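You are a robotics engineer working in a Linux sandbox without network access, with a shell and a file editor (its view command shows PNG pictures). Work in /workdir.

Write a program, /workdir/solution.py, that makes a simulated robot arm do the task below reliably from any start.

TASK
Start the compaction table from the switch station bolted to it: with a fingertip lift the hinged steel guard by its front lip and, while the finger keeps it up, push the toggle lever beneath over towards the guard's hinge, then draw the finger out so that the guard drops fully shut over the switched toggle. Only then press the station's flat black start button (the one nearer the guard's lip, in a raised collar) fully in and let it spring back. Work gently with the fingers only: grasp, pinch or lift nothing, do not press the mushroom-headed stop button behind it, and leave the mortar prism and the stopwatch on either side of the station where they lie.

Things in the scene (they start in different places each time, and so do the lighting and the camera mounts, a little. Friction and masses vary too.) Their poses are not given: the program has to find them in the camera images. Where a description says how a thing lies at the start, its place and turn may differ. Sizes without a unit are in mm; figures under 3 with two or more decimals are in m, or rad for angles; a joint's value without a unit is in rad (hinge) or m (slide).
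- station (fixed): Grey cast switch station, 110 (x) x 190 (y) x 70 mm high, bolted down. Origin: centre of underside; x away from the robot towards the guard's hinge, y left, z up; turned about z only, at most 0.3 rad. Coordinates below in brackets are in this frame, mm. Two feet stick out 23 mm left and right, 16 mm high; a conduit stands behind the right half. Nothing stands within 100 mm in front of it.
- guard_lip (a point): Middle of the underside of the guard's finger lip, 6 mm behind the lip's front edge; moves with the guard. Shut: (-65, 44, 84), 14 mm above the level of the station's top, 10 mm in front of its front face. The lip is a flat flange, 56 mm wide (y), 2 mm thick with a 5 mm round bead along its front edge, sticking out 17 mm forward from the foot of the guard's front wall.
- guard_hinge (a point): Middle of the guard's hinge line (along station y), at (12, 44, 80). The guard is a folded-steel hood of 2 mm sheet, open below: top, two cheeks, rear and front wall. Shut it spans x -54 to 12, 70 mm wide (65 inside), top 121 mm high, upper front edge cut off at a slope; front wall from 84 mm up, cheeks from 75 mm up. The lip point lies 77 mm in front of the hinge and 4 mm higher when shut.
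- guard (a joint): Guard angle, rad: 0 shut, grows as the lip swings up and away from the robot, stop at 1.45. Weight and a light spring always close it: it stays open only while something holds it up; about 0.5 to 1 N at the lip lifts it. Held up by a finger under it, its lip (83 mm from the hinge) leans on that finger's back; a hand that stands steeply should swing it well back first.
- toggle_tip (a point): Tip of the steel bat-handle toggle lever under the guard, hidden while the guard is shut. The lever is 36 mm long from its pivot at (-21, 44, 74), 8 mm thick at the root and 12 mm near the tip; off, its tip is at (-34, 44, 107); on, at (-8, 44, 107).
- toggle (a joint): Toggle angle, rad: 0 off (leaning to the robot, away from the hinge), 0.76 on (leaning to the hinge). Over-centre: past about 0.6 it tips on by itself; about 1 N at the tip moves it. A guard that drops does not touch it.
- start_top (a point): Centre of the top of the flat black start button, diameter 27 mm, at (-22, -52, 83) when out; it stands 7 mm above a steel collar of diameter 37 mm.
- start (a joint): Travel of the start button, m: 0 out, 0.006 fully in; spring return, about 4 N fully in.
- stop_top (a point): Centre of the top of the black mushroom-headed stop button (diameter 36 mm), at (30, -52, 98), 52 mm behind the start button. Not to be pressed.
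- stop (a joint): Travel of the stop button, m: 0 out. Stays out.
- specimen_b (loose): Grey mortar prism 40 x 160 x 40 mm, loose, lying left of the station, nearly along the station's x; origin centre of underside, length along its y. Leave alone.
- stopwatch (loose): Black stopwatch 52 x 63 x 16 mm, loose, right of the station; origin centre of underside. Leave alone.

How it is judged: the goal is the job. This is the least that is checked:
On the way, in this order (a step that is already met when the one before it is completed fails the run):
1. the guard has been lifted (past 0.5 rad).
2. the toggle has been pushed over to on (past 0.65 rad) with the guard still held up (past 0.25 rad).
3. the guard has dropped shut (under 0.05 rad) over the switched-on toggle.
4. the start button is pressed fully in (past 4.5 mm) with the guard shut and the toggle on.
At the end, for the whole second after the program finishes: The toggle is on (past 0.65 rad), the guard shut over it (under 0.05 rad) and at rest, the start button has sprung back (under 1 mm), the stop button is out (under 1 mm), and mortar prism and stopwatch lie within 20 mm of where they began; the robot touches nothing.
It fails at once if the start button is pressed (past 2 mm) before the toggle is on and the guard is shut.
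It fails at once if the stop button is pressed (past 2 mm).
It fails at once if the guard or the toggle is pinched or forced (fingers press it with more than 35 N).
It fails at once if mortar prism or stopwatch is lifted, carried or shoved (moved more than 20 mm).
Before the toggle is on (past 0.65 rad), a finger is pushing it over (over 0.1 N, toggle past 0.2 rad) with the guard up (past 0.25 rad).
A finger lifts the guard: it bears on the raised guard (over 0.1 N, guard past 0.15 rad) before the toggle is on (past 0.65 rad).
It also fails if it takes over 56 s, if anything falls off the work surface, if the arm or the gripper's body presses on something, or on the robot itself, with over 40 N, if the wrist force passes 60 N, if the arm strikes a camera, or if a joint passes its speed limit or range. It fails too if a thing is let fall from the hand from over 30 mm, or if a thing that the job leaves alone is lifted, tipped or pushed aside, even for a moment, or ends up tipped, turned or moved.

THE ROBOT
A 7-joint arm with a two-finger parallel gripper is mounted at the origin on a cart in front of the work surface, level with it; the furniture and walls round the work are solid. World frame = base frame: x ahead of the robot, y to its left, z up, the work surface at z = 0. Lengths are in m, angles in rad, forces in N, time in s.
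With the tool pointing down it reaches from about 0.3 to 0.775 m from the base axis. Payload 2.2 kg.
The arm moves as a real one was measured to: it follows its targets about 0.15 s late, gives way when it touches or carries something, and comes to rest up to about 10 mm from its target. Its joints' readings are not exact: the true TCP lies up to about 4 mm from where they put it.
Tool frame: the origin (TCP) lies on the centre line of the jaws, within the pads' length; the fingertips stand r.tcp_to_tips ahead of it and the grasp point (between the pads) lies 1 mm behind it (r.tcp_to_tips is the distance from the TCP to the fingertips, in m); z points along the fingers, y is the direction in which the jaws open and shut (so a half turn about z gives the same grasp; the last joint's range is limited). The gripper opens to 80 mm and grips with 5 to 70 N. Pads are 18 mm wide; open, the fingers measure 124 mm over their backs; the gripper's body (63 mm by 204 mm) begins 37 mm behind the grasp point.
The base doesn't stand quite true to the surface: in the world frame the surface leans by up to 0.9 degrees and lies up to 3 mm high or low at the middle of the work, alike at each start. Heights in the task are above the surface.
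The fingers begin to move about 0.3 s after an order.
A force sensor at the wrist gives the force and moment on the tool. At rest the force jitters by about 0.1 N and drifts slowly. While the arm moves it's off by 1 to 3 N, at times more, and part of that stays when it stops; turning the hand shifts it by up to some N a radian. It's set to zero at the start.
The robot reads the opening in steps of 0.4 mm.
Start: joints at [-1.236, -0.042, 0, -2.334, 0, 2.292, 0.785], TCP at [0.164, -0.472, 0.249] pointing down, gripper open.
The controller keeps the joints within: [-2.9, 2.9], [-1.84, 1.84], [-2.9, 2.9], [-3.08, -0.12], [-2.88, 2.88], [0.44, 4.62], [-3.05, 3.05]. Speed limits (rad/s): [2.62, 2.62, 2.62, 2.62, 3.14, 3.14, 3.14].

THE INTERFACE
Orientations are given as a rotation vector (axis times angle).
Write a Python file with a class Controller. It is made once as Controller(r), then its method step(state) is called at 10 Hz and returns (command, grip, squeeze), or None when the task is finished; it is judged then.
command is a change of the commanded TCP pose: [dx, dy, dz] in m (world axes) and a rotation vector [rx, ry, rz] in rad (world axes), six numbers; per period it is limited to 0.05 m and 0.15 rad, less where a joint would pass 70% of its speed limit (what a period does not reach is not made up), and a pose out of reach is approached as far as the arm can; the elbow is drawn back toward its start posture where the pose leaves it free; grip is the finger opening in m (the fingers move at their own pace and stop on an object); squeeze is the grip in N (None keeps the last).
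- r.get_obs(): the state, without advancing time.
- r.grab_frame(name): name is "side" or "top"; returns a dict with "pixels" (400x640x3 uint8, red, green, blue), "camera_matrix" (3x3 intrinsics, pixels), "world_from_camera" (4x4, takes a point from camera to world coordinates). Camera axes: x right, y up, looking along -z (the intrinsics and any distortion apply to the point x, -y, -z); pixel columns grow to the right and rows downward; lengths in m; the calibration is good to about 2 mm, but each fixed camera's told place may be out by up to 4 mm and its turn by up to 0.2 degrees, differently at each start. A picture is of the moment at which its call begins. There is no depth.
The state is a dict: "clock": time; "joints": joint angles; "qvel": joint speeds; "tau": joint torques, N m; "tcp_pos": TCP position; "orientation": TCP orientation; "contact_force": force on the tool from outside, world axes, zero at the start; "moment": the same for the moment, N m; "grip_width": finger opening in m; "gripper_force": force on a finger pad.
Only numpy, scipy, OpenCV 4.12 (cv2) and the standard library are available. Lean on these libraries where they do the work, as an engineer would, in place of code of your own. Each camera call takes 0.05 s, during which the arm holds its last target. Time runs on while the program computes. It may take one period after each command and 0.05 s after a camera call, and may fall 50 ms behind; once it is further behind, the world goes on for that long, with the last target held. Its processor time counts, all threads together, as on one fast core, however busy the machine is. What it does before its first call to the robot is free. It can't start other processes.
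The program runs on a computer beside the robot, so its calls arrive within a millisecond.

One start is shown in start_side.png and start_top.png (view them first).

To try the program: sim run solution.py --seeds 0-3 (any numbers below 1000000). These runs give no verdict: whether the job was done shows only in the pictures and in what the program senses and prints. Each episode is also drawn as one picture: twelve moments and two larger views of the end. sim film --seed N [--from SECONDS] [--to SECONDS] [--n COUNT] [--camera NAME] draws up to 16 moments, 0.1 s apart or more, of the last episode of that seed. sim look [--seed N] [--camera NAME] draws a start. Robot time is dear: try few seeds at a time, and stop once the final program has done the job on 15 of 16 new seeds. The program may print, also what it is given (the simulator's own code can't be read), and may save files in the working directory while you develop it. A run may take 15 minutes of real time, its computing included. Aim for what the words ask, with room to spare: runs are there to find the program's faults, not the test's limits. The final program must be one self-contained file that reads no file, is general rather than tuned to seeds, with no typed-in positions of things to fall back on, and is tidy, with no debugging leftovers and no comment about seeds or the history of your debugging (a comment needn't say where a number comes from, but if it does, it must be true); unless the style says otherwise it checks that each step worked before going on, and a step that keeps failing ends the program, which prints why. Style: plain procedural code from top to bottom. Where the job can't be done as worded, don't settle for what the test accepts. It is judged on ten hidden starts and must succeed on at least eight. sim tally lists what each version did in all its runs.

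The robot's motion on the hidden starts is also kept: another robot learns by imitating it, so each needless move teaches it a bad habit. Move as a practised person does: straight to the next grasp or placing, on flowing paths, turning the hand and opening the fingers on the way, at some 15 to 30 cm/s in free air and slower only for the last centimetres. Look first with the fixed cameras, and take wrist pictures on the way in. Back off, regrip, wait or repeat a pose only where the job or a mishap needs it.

View /workdir/start_side.png

View /workdir/start_top.png

```bash
cd /workdir; ls -la; sim --help; sim run --help; sim look --help; sim film --help; nproc; python3 -c "import cv2,scipy;print(cv2.__version__,scipy.__version__)"; pip list 2>/dev/null
```

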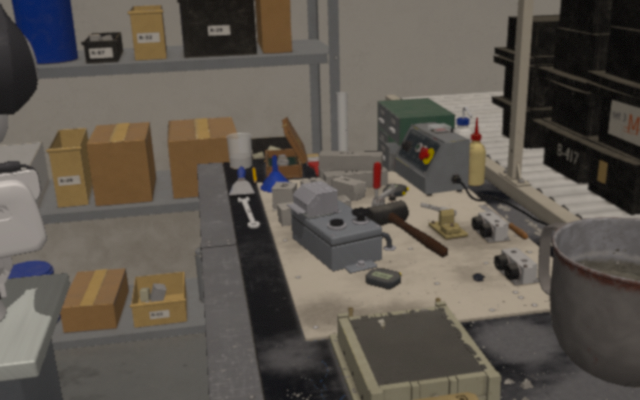

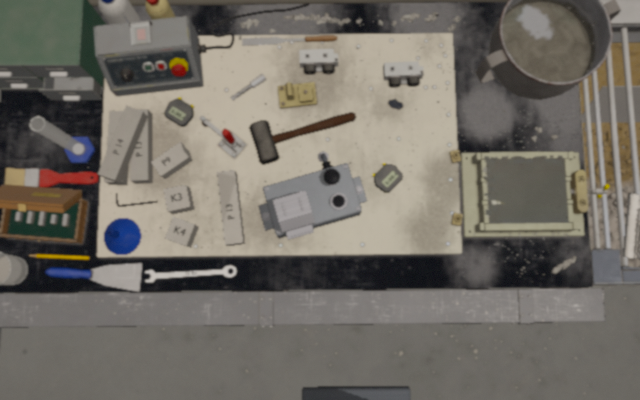

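```text
total 600
drwxr-xr-x  3 agent agent   4096 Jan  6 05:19 .
drwxr-xr-x 23 root  root    4096 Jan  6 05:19 ..
drwxr-xr-x  2 agent agent   4096 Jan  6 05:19 pics
-rw-r--r--  1 agent agent 293645 Jan  1  1970 start_side.png
-rw-r--r--  1 agent agent 306535 Jan  1  1970 start_top.png
usage: sim [-h] {run,look,film,tally} ...

positional arguments:
  {run,look,film,tally}

options:
  -h, --help            show this help message and exit
usage: sim run [-h] [--seeds SEEDS] [--film] program

positional arguments:
  program

options:
  -h, --help     show this help message and exit
  --seeds SEEDS
  --film
usage: sim look [-h] [--seed SEED] [--camera CAMERA]

options:
  -h, --help       show this help message and exit
  --seed SEED
  --camera CAMERA
usage: sim film [-h] [--seed SEED] [--from START] [--to STOP] [--n N]
                [--camera CAMERA]

options:
  -h, --help       show this help message and exit
  --seed SEED
  --from START
  --to STOP
  --n N
  --camera CAMERA
4
4.12.0 1.16.1
```

```bash
cd /workdir; mkdir -p data; cat > probe.py <<'E'
import numpy as np, pickle, time, os
class Controller:
    def __init__(s,r):
        s.r=r
        d={n:r.grab_frame(n) for n in('top','side')}
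        d['top2']=r.grab_frame('top')
        d['obs']=r.get_obs()
        print(r.tcp_to_tips,[a for a in dir(r) if a[0]!='_'],d['obs'])
        for n in('top','side'):print(d[n]['camera_matrix'],d[n]['world_from_camera'],d[n].keys())
        pickle.dump(d,open('data/f%d.pkl'%time.time_ns(),'wb'))
    def step(s,st): return None
E
time sim run probe.py --seeds 0-1; ls data pics; sim look --seed 2; sim tally
```

```text
seed 0: ran (1.45 s)
  peaks (forces smoothed over 0.04 s; joint_speed as a share of its limit): {'wrist_N': 0.06, 'joint_speed': 0.0}
  printed:
    0.008 ['Unreachable', 'get_obs', 'grab_frame', 'tcp_to_tips'] {'clock': 0.15, 'joints': array([-1.23610770e+00, -4.26315591e-02,  1.12336888e-04, -2.33730627e+00,
           -6.99960635e-06,  2.29226777e+00,  7.85416336e-01]), 'qvel': array([-0.0025144 ,  0.00026962,  0.00074832, -0.00050785,  0.00329886,
            0.00399253, -0.0013273 ]), 'tau': array([ 2.06031539e-02, -2.71203788e+01, -2.43565003e-02,  2.12985921e+01,
            4.68524804e-01,  2.44969693e+00,  3.07437199e-02]), 'tcp_pos': array([ 0.16389439, -0.47110255,  0.24830878]), 'orientation': array([-2.55937976,  1.81946725,  0.00308931]), 'contact_force': array([-0.01750127,  0.09482222, -0.11795941]), 'moment': array([ 0.0002529 , -0.00503469, -0.00177213]), 'gripper_force': 0.0, 'grip_width': 0.080514}
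    [[637.63076535   0.         321.16951688]
     [  0.         637.63076535 202.53525331]
     [  0.           0.           1.        ]] [[ 0.00404103  0.98870202 -0.14983986  0.46559956]
     [-0.99996092  0.00517348  0.00716869  0.11648395]
     [ 0.00786289  0.14980504  0.98868429  1.39792907]
     [ 0.          0.          0.          1.        ]] dict_keys(['pixels', 'camera_matrix', 'world_from_camera'])
    [[697.01986371   0.         330.75502494]
     [  0.         697.01986371 207.33814671]
     [  0.           0.           1.        ]] [[ 0.97776031  0.08716903 -0.19075202  0.39676891]
     [-0.2089694   0.3277643  -0.92135897 -1.12465325]
     [-0.01779227  0.94072957  0.33869059  0.54533612]
     [ 0.          0.          0.          1.        ]] dict_keys(['pixels', 'camera_matrix', 'world_from_camera'])
seed 1: ran (1.45 s)
  peaks (forces smoothed over 0.04 s; joint_speed as a share of its limit): {'wrist_N': 0.06, 'joint_speed': 0.0}
  printed:
    0.008 ['Unreachable', 'get_obs', 'grab_frame', 'tcp_to_tips'] {'clock': 0.15, 'joints': array([-1.23610203e+00, -4.26292256e-02,  9.79526639e-05, -2.33730350e+00,
           -2.48003792e-05,  2.29224507e+00,  7.85400438e-01]), 'qvel': array([-0.00056431, -0.002661  , -0.00211263,  0.00185291, -0.00210243,
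            0.00119477,  0.00173343]), 'tau': array([ 2.09013724e-02, -2.71182879e+01, -1.72313775e-02,  2.12913175e+01,
            4.72806210e-01,  2.44970173e+00,  3.59760897e-02]), 'tcp_pos': array([ 0.16388738, -0.47110088,  0.24830682]), 'orientation': array([-2.55939491,  1.81944147,  0.00312936]), 'contact_force': array([ 0.10859178, -0.03171518, -0.01976313]), 'moment': array([-0.00306105,  0.00210947, -0.00512947]), 'gripper_force': 0.0, 'grip_width': 0.080514}
    [[637.63076535   0.         321.16951688]
     [  0.         637.63076535 202.53525331]
     [  0.           0.           1.        ]] [[-0.01926122  0.99193223 -0.12529743  0.46785347]
     [-0.9997524  -0.01771155  0.01347031  0.10502237]
     [ 0.01114242  0.12552586  0.99202777  1.39510066]
     [ 0.          0.          0.          1.        ]] dict_keys(['pixels', 'camera_matrix', 'world_from_camera'])
    [[697.01986371   0.         330.75502494]
     [  0.         697.01986371 207.33814671]
     [  0.           0.           1.        ]] [[ 0.9810228   0.07820247 -0.17742222  0.41426227]
     [-0.19375892  0.36145218 -0.91203608 -1.11932525]
     [-0.00719382  0.92910532  0.36974525  0.56829415]
     [ 0.          0.          0.          1.        ]] dict_keys(['pixels', 'camera_matrix', 'world_from_camera'])
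2 run
data:
f1799212771846972062.pkl
f1799212771869365753.pkl

pics:
picture: /workdir/pics/look_1.png
version 1, probe.py: 2 runs, on seeds 0-1; peak wrist force 0 N, highest fall 0 mm, largest shift of a thing to be left alone 0 mm
The program as it stands hasn't run.

real	0m4.999s
user	0m0.022s
sys	0m0.005s
```

```bash
cd /workdir; sim run probe.py --seeds 2-11 >/dev/null; cat > crop.py <<'E'
import pickle,glob,cv2,numpy as np
fs=sorted(glob.glob('data/f*.pkl'))
T=[];S=[]
for f in fs:
    d=pickle.load(open(f,'rb'))
    T.append(cv2.resize(d['top']['pixels'][100:300,200:440,::-1],None,fx=2,fy=2,interpolation=cv2.INTER_CUBIC))
    S.append(cv2.resize(d['side']['pixels'][130:330,230:470,::-1],None,fx=2,fy=2,interpolation=cv2.INTER_CUBIC))
for n,L in(('T',T),('S',S)):
    cv2.imwrite(n+'.png',np.vstack([np.hstack(L[i:i+4]) for i in(0,4,8)]))
d=pickle.load(open(fs[0],'rb'))
cv2.imwrite('Z.png',np.hstack([cv2.resize(d['top']['pixels'][140:260,245:385,::-1],None,fx=7,fy=7,interpolation=cv2.INTER_CUBIC),cv2.resize(d['side']['pixels'][165:285,270:410,::-1],None,fx=7,fy=7,interpolation=cv2.INTER_CUBIC)]))
E
python3 crop.py
```

View /workdir/T.png

View /workdir/S.png

View /workdir/Z.png

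View /workdir/pics/look_1.png

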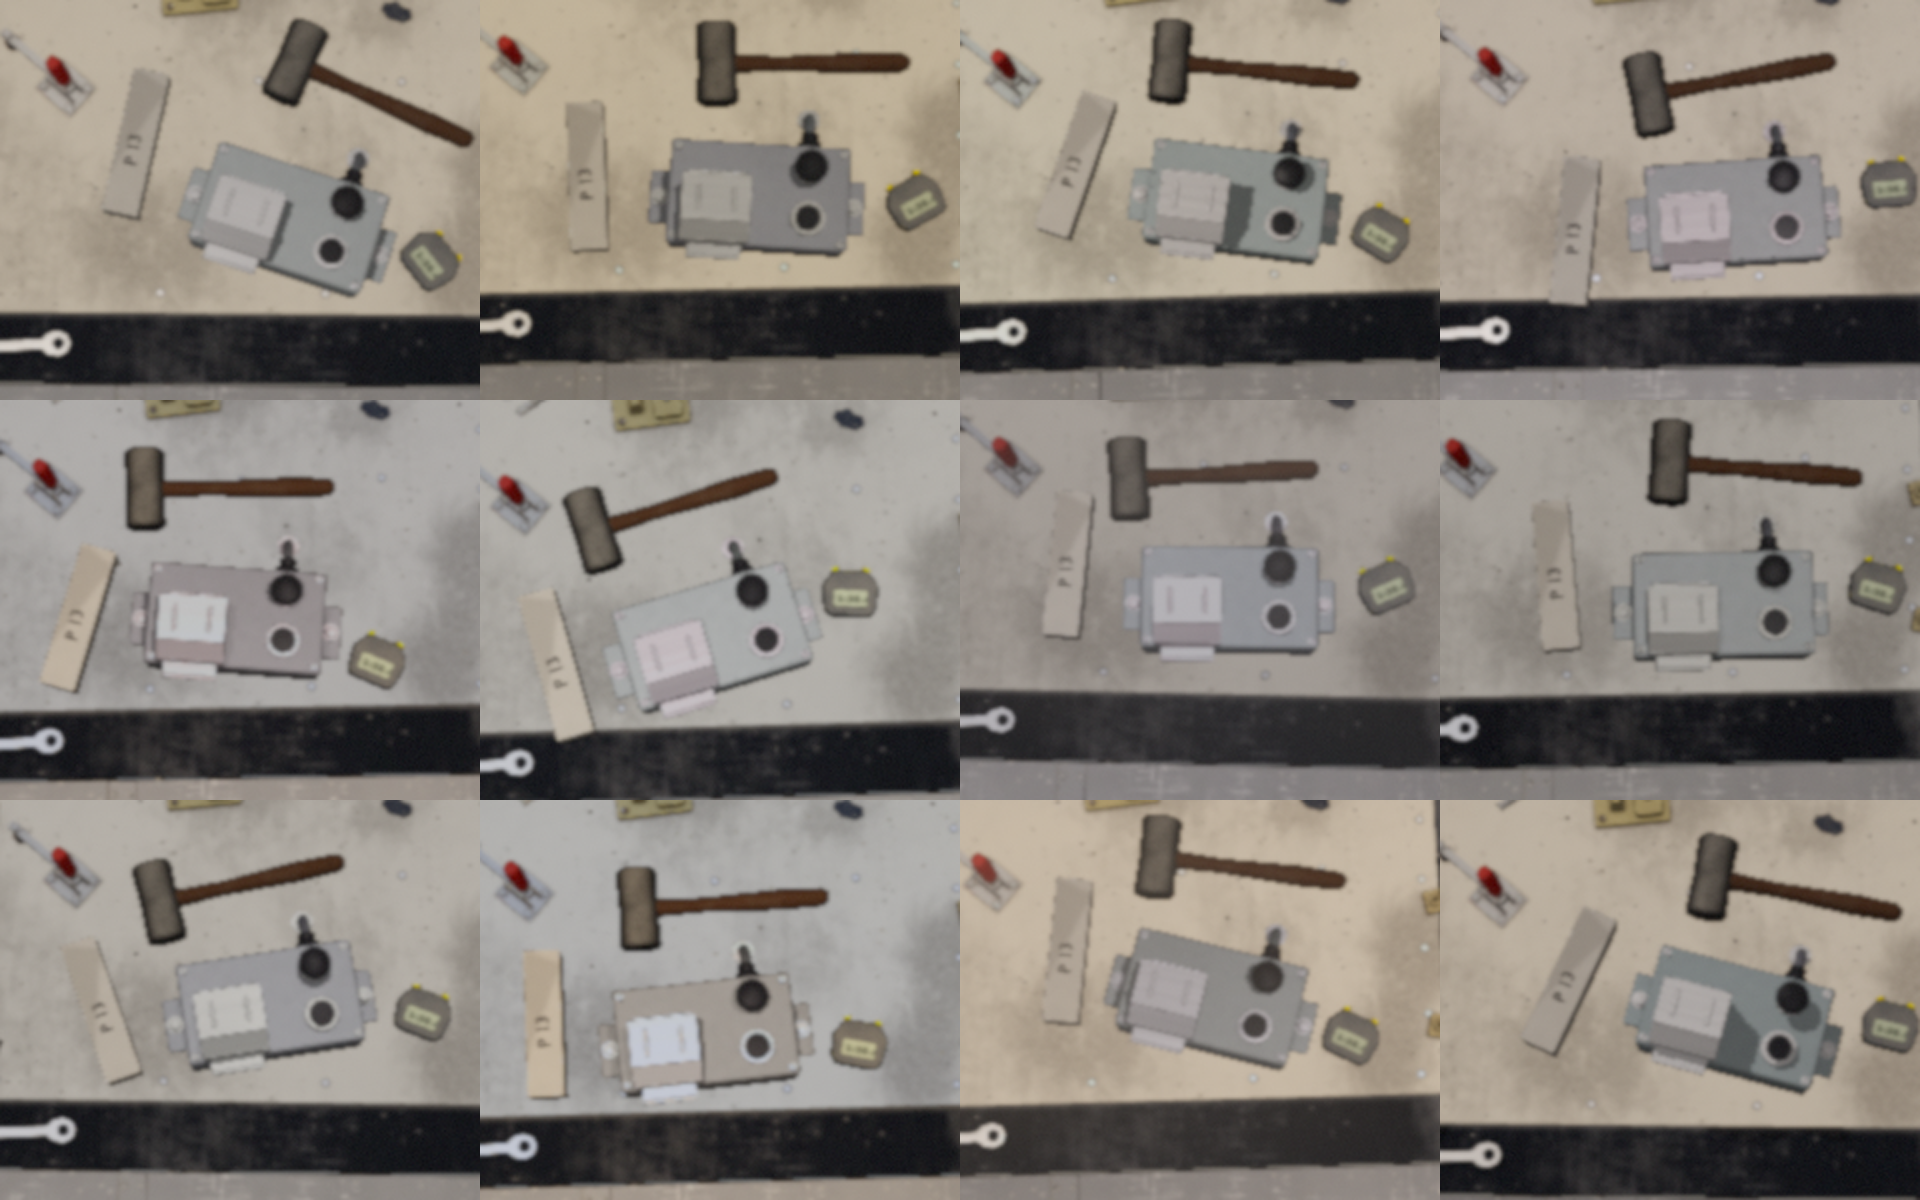

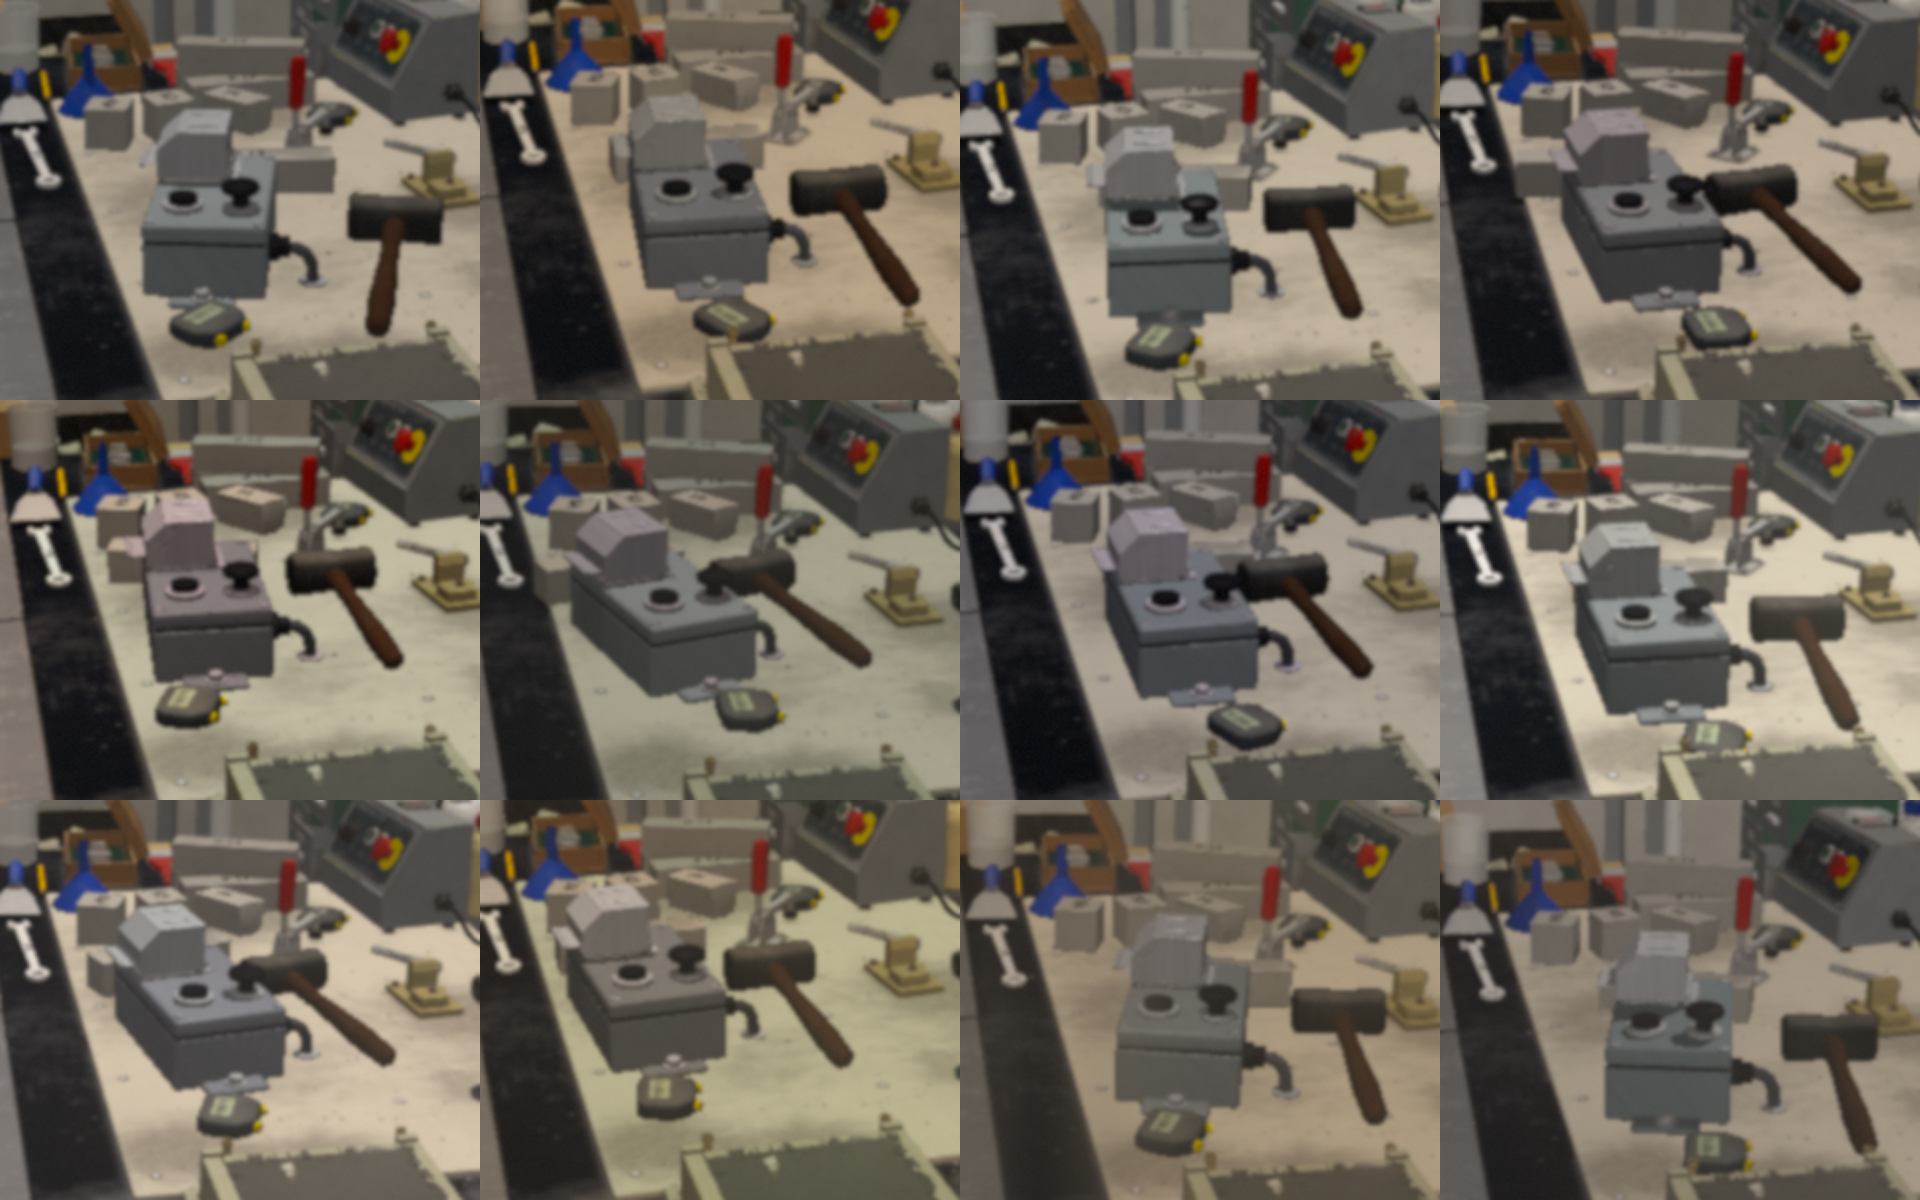

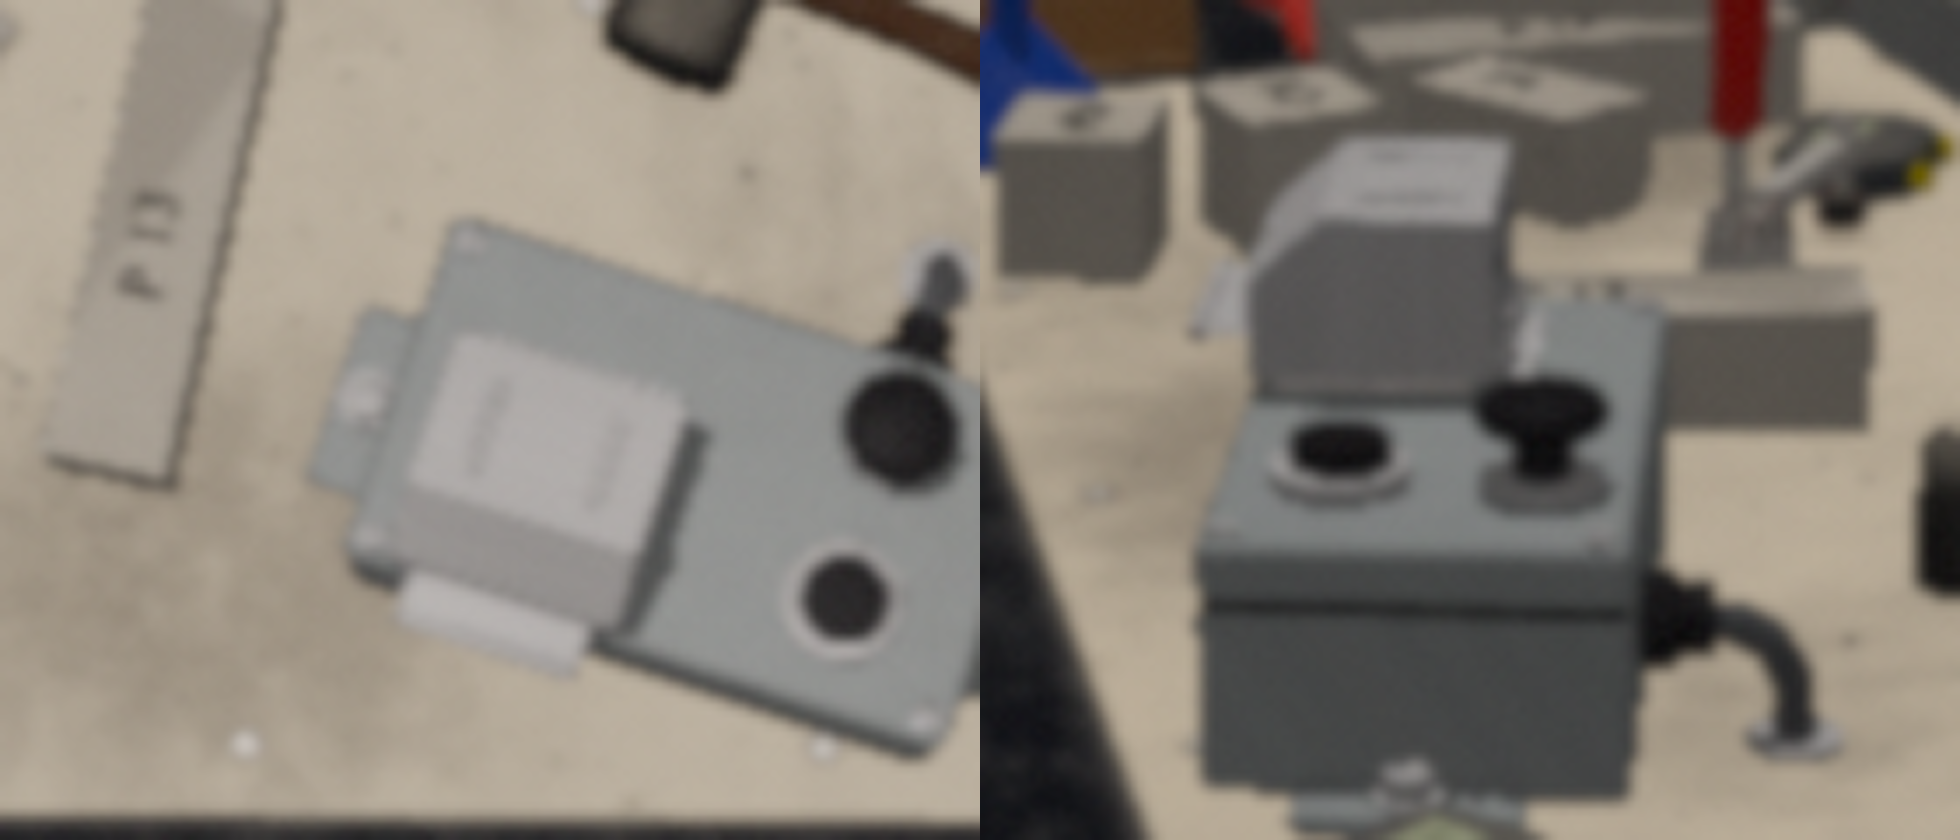

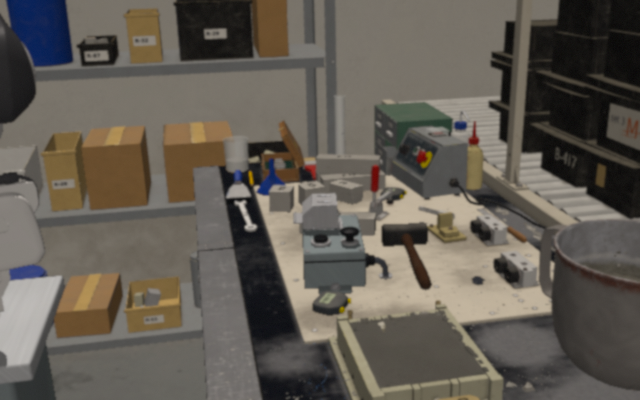

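```bash
cd /workdir; cat > vis.py <<'E'
import numpy as np, cv2
from scipy.ndimage import map_coordinates
from scipy.optimize import least_squares
from scipy.spatial.transform import Rotation
MM=1e-3
START_TOP=np.array([-22,-52,83])*MM
STOP_TOP=np.array([30,-52,98])*MM
HINGE=np.array([12,44,80])*MM

def to_world(pose, points):
    return Rotation.from_euler("z", pose[3]).apply(points) + pose[:3]

def project(frame, points):
    view = frame["world_from_camera"]
    local = (points - view[:3, 3]) @ view[:3, :3] * [1, -1, -1]
    pixels = local @ frame["camera_matrix"].T
    return pixels[..., :2] / pixels[..., 2:]

def back_project(frame, pixel, height):
    view = frame["world_from_camera"]
    ray = view[:3, :3] @ (np.linalg.solve(frame["camera_matrix"], [*pixel, 1]) * [1, -1, -1])
    return view[:3, 3] + ray * (height - view[2, 3]) / ray[2]

def line(a, b):
    a, b = np.array(a) * MM, np.array(b) * MM
    length = np.linalg.norm(b - a)
    points = np.linspace(a, b, int(length / 0.004) + 2)
    return np.hstack([points, np.tile((b - a) / length, (len(points), 1))])

def arc(centre, radius, first=0, last=360):
    a = np.radians(np.arange(first, last, 12))
    c, s = np.cos(a), np.sin(a)
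    return np.column_stack([(np.column_stack([c, s, 0 * a]) * radius + centre) * MM, -s, c, 0 * a])

EDGES = {
 "top": np.vstack([
   arc((-22,-52,83),13.5), arc((30,-52,94),18,50,310),
   line((55,-30,69),(55,85,69)), line((-55,-85,69),(-55,5,69)),
   line((-45,-95,69),(45,-95,69)), line((-45,95,69),(45,95,69)),
   line((-71,20,85),(-71,68,85)),
   line((-30,9,121),(8,9,121)), line((-30,79,121),(8,79,121)),line((12,14,121),(12,74,121))]),
 "side": np.vstack([
   arc((-22,-52,83),13.5,20,160),arc((-22,-52,77),13.5,200,340),
   line((-48,-95,69),(48,-95,69)), line((-45,-95,0),(-30,-95,0)),line((30,-95,0),(45,-95,0)),
   line((55,-95,5),(55,-95,50)),line((-55,-95,5),(-55,-95,50)),
   line((-30,9,121),(8,9,121)), line((-30,79,121),(8,79,121)),
   line((12,9,95),(12,9,117)),line((-54,9,80),(-54,9,100))])}

def sample(image, pixels):
    p = pixels.astype(np.float32)
    return cv2.remap(image, p[..., 0], p[..., 1], cv2.INTER_CUBIC, borderMode=cv2.BORDER_REPLICATE)

def edge_profiles(frame, pose, edges, offsets):
    pixels = project(frame, to_world(pose, edges[:, :3]))
    along = project(frame, to_world(pose, edges[:, :3] + MM * edges[:, 3:])) - pixels
    normals = along[:, ::-1] * [1, -1] / np.linalg.norm(along, axis=1, keepdims=True)
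    image = frame["pixels"].astype(np.float32)
    ahead, behind = (sample(image, pixels[:, None] + normals[:, None] * (offsets + d)[:, None]) for d in (0.7, -0.7))
    return pixels, normals, np.linalg.norm(ahead - behind, axis=2)

def candidates(frame):
    grey = np.log(cv2.cvtColor(frame["pixels"], cv2.COLOR_RGB2GRAY).astype(np.float32) + 10)
    scale = frame["camera_matrix"][0,0]/(frame["world_from_camera"][2,3]-START_TOP[2])
    r = np.hypot(*np.mgrid[-14:15,-14:15])/scale
    disc, ring = r<0.012, (r>0.015)&(r<0.024)
    k = (ring/ring.sum()-disc/disc.sum()).astype(np.float32)
    resp = cv2.filter2D(grey,-1,k)
    peaks = np.argwhere((resp==cv2.dilate(resp,np.ones((9,9))))&(resp>0.2))
    peaks = peaks[np.argsort(-resp[tuple(peaks.T)])][:25,::-1]
    out=[]
    for p in peaks:
        top=back_project(frame,p,START_TOP[2])
        for yaw in np.arange(-0.36,0.37,0.03):
            pose=np.r_[top-Rotation.from_euler("z",yaw).apply(START_TOP),yaw]
            s=edge_profiles(frame,pose,EDGES["top"],np.array([-.7,0,.7]))[2].max(1)
            out.append((np.minimum(s,25).mean(),pose,resp[p[1],p[0]],tuple(p)))
    return sorted(out,key=lambda t:-t[0])

def refine(frame,edges,pose,free,reaches):
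    pose=pose.copy()
    for reach in reaches:
        off=np.arange(-reach,reach+.01,.1)
        px,n,st=edge_profiles(frame,pose,edges,off)
        i=st.argmax(1); w=np.minimum(st.max(1),25)/25*((i>0)&(i<len(off)-1))
        found=px+n*off[i,None]
        def res(v):
            p=pose.copy();p[free]=v
            return w*np.sum((project(frame,to_world(p,edges[:,:3]))-found)*n,1)
        pose[free]=least_squares(res,pose[free],loss="soft_l1",f_scale=.3).x
    return pose,found,off[i],w
if __name__=="__main__":
    import glob,pickle,time
    T=[];S=[];RT=[];RS=[]
    for f in sorted(glob.glob('data/f*.pkl')):
        d=pickle.load(open(f,'rb'));t0=time.time()
        c=candidates(d['top']);b=c[0];o=[k for k in c if k[3]!=b[3]][0]
        p,ft,rt,w=refine(d['top'],EDGES['top'],b[1],[0,1,3],[2,1.5,1.5])
        g=[(np.minimum(edge_profiles(d['side'],p+[dx,0,dz,0],EDGES['side'],np.zeros(1))[2],25).mean(),dx,dz) for dx in np.arange(-12,13,2)*MM for dz in np.arange(-12,13,2)*MM]
        _,dx,dz=max(g)
        q,fs,rs,w=refine(d['side'],EDGES['side'],p+[dx,0,dz,0],[0,2],[2,1.5,1.5])
        RT.append(rt);RS.append(rs)
        print(np.round(p,4),round(b[0],1),round(o[0],1),round(b[2],2),np.round((q-p)*1e3,1),round(_,1),round(time.time()-t0,2))
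        for L,n,pp,ff in((T,'top',p,ft),(S,'side',q,fs)):
            cc=project(d[n],to_world(pp,[0,0,.06])).astype(int)-[64,54]
            im=cv2.resize(d[n]['pixels'][cc[1]:cc[1]+108,cc[0]:cc[0]+128,::-1],None,fx=5,fy=5,interpolation=cv2.INTER_CUBIC)
            for u in project(d[n],to_world(pp,EDGES[n][:,:3])): cv2.circle(im,tuple(((u-cc+.5)*5).astype(int)),1,(0,0,255),-1)
            for u in ff: cv2.circle(im,tuple(((u-cc+.5)*5).astype(int)),1,(0,255,0),-1)
            L.append(im)
    cv2.imwrite('T.png',np.vstack([np.hstack(T[0:3]),np.hstack(S[0:3]),np.hstack([T[5],S[5],S[10]])]))
    np.set_printoptions(linewidth=200,precision=1,suppress=True)
    print(np.median(RT,0));print(np.median(RS,0))
E
python3 vis.py
```

View /workdir/T.png

```text
[ 0.656   0.0579 -0.     -0.3167] 22.7 14.3 0.97 [-3.   0.   7.7  0. ] 24.1 0.2
[ 0.6464  0.0491 -0.     -0.0819] 23.9 16.1 0.86 [5.2 0.  4.  0. ] 23.2 0.19
[ 0.6581  0.0587 -0.     -0.1591] 23.0 15.3 0.96 [-5.3  0.  11.7  0. ] 23.4 0.19
[ 0.5492  0.628  -0.      0.2168] 14.6 13.7 0.76 [ -4.6   0.  -10.1   0. ] 12.8 0.19
[ 0.6465  0.1003 -0.     -0.0942] 24.3 15.0 0.67 [-3.5  0.  10.2  0. ] 24.0 0.19
[ 0.6425  0.0958 -0.      0.27  ] 21.8 14.7 0.89 [0.5 0.  6.8 0. ] 21.4 0.19
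[ 0.6566  0.0567 -0.      0.0064] 22.8 15.5 0.63 [-1.   0.  10.5  0. ] 23.2 0.19
[ 0.6467  0.0287 -0.      0.0043] 23.5 14.5 0.75 [-6.9  0.   8.6  0. ] 23.1 0.19
[ 0.6635  0.0808 -0.      0.1588] 23.9 15.2 0.75 [-12.4   0.    7.9   0. ] 21.6 0.19
[ 0.6337  0.1035 -0.      0.0725] 24.1 16.1 0.73 [1.  0.  5.1 0. ] 21.8 0.2
[ 0.6629  0.0631 -0.     -0.2732] 23.3 14.1 0.62 [-3.3  0.  10.7  0. ] 21.1 0.19
[ 0.6603  0.0418  0.     -0.2521] 22.7 14.9 0.95 [ 3.6  0.  12.6  0. ] 19.0 0.19
[ 0.8  0.8  0.9  0.9  0.8  0.9  0.8  0.8  0.8  0.7  0.5  0.4  0.2  0.2  0.2  0.3  0.3  0.5  0.3  0.3  0.3  0.3  0.5  0.6  0.7  0.7  0.7  0.7  0.9  0.9  0.7  0.7  0.5  0.5  0.   0.2  0.3  0.3 -0.1
  0.3  0.3  0.3 -0.1 -0.2  0.3  0.3  0.4  0.5  0.6  0.6  0.6  0.8  0.  -0.3 -0.3 -0.2  0.1 -0.1  0.1 -0.2 -0.  -0.2 -0.1 -0.  -0.   0.2  0.   0.2  0.   0.2  0.1  0.   0.   0.1  0.2  0.1 -0.   0.2
  0.2  0.2  0.2  0.1  0.  -0.1  0.  -0.  -0.1 -0.1 -0.1  0.  -0.1  0.  -0.  -0.1  0.1 -0.1  0.1  0.1 -0.   0.   0.  -0.   0.1  0.2  0.2  0.2 -0.4 -0.3  0.7  0.9  0.2  0.7  0.6 -0.5 -0.5 -0.7 -0.6
 -0.6 -0.7  0.2  0.8  0.4  1.1 -0.6 -0.3 -0.3 -0.4 -0.2 -0.3 -0.3 -0.9 -0.5 -0.9 -0.8 -0.5 -0.7 -0.4  1.3  0.9  0.9  1.1  1.   0.4 -0.6 -0.9 -0.9 -0.8  0.   0.2 -0.   0.2 -0.3 -0.1 -0.3 -0.2  0.
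  0.  -0.4  0.1  0.3 -0.2 -0.1 -0.1 -0.   0.1 -0.  -0.2 -0.1  0.1  0.2 -0.1  0.3  0.2 -0.   0.1  0.1  0.3  0.1  0.3  0.2  0.4  0.2  0.   0.   0.4  0.2  0.3  0.1  0.3  0.3  0.2  0.  -0.3 -0.4 -0.5
 -0.3 -0.2 -0.2 -0.4  0.2 -0.3 -0.5 -0.4 -0.4 -0.5 -0.2  0.2]
[ 0.3  0.2  0.3  0.1  0.3  0.2  0.3  0.5  0.6  0.6  0.9  0.9  1.   1.   0.8  0.8  0.8  0.8  0.7  0.6  0.6  0.8  0.6  0.6 -0.4 -0.4 -0.3 -0.1 -0.1 -0.2 -0.1 -0.1  0.   0.1 -0.  -0.1 -0.1  0.3  0.2
  0.1  0.2  0.2  0.3  0.3  0.3  0.2  0.   0.6  0.2  0.3  1.5  1.5  1.3  1.4  1.5  0.5  1.5  1.5  1.5  1.5  0.8  0.1  0.1  0.1  0.2  0.3  0.1  0.  -0.1 -0.1 -0.  -0.  -0.  -0.9 -0.2  0.5 -0.1 -0.1
  0.1 -0.  -0.2  0.  -0.3  0.   0.1  0.1 -0.2 -0.2 -0.4 -0.4 -0.4 -0.3 -0.3 -0.2 -0.3 -0.3 -0.2  0.1  0.  -0.1 -0.1 -0.1  0.1  0.1  0.   0.1  0.1  0.1  0.1 -0.1 -0.3 -0.5 -0.3 -0.2 -0.3 -0.   0.1
  1.   1.   1.   0.7  0.2]
```

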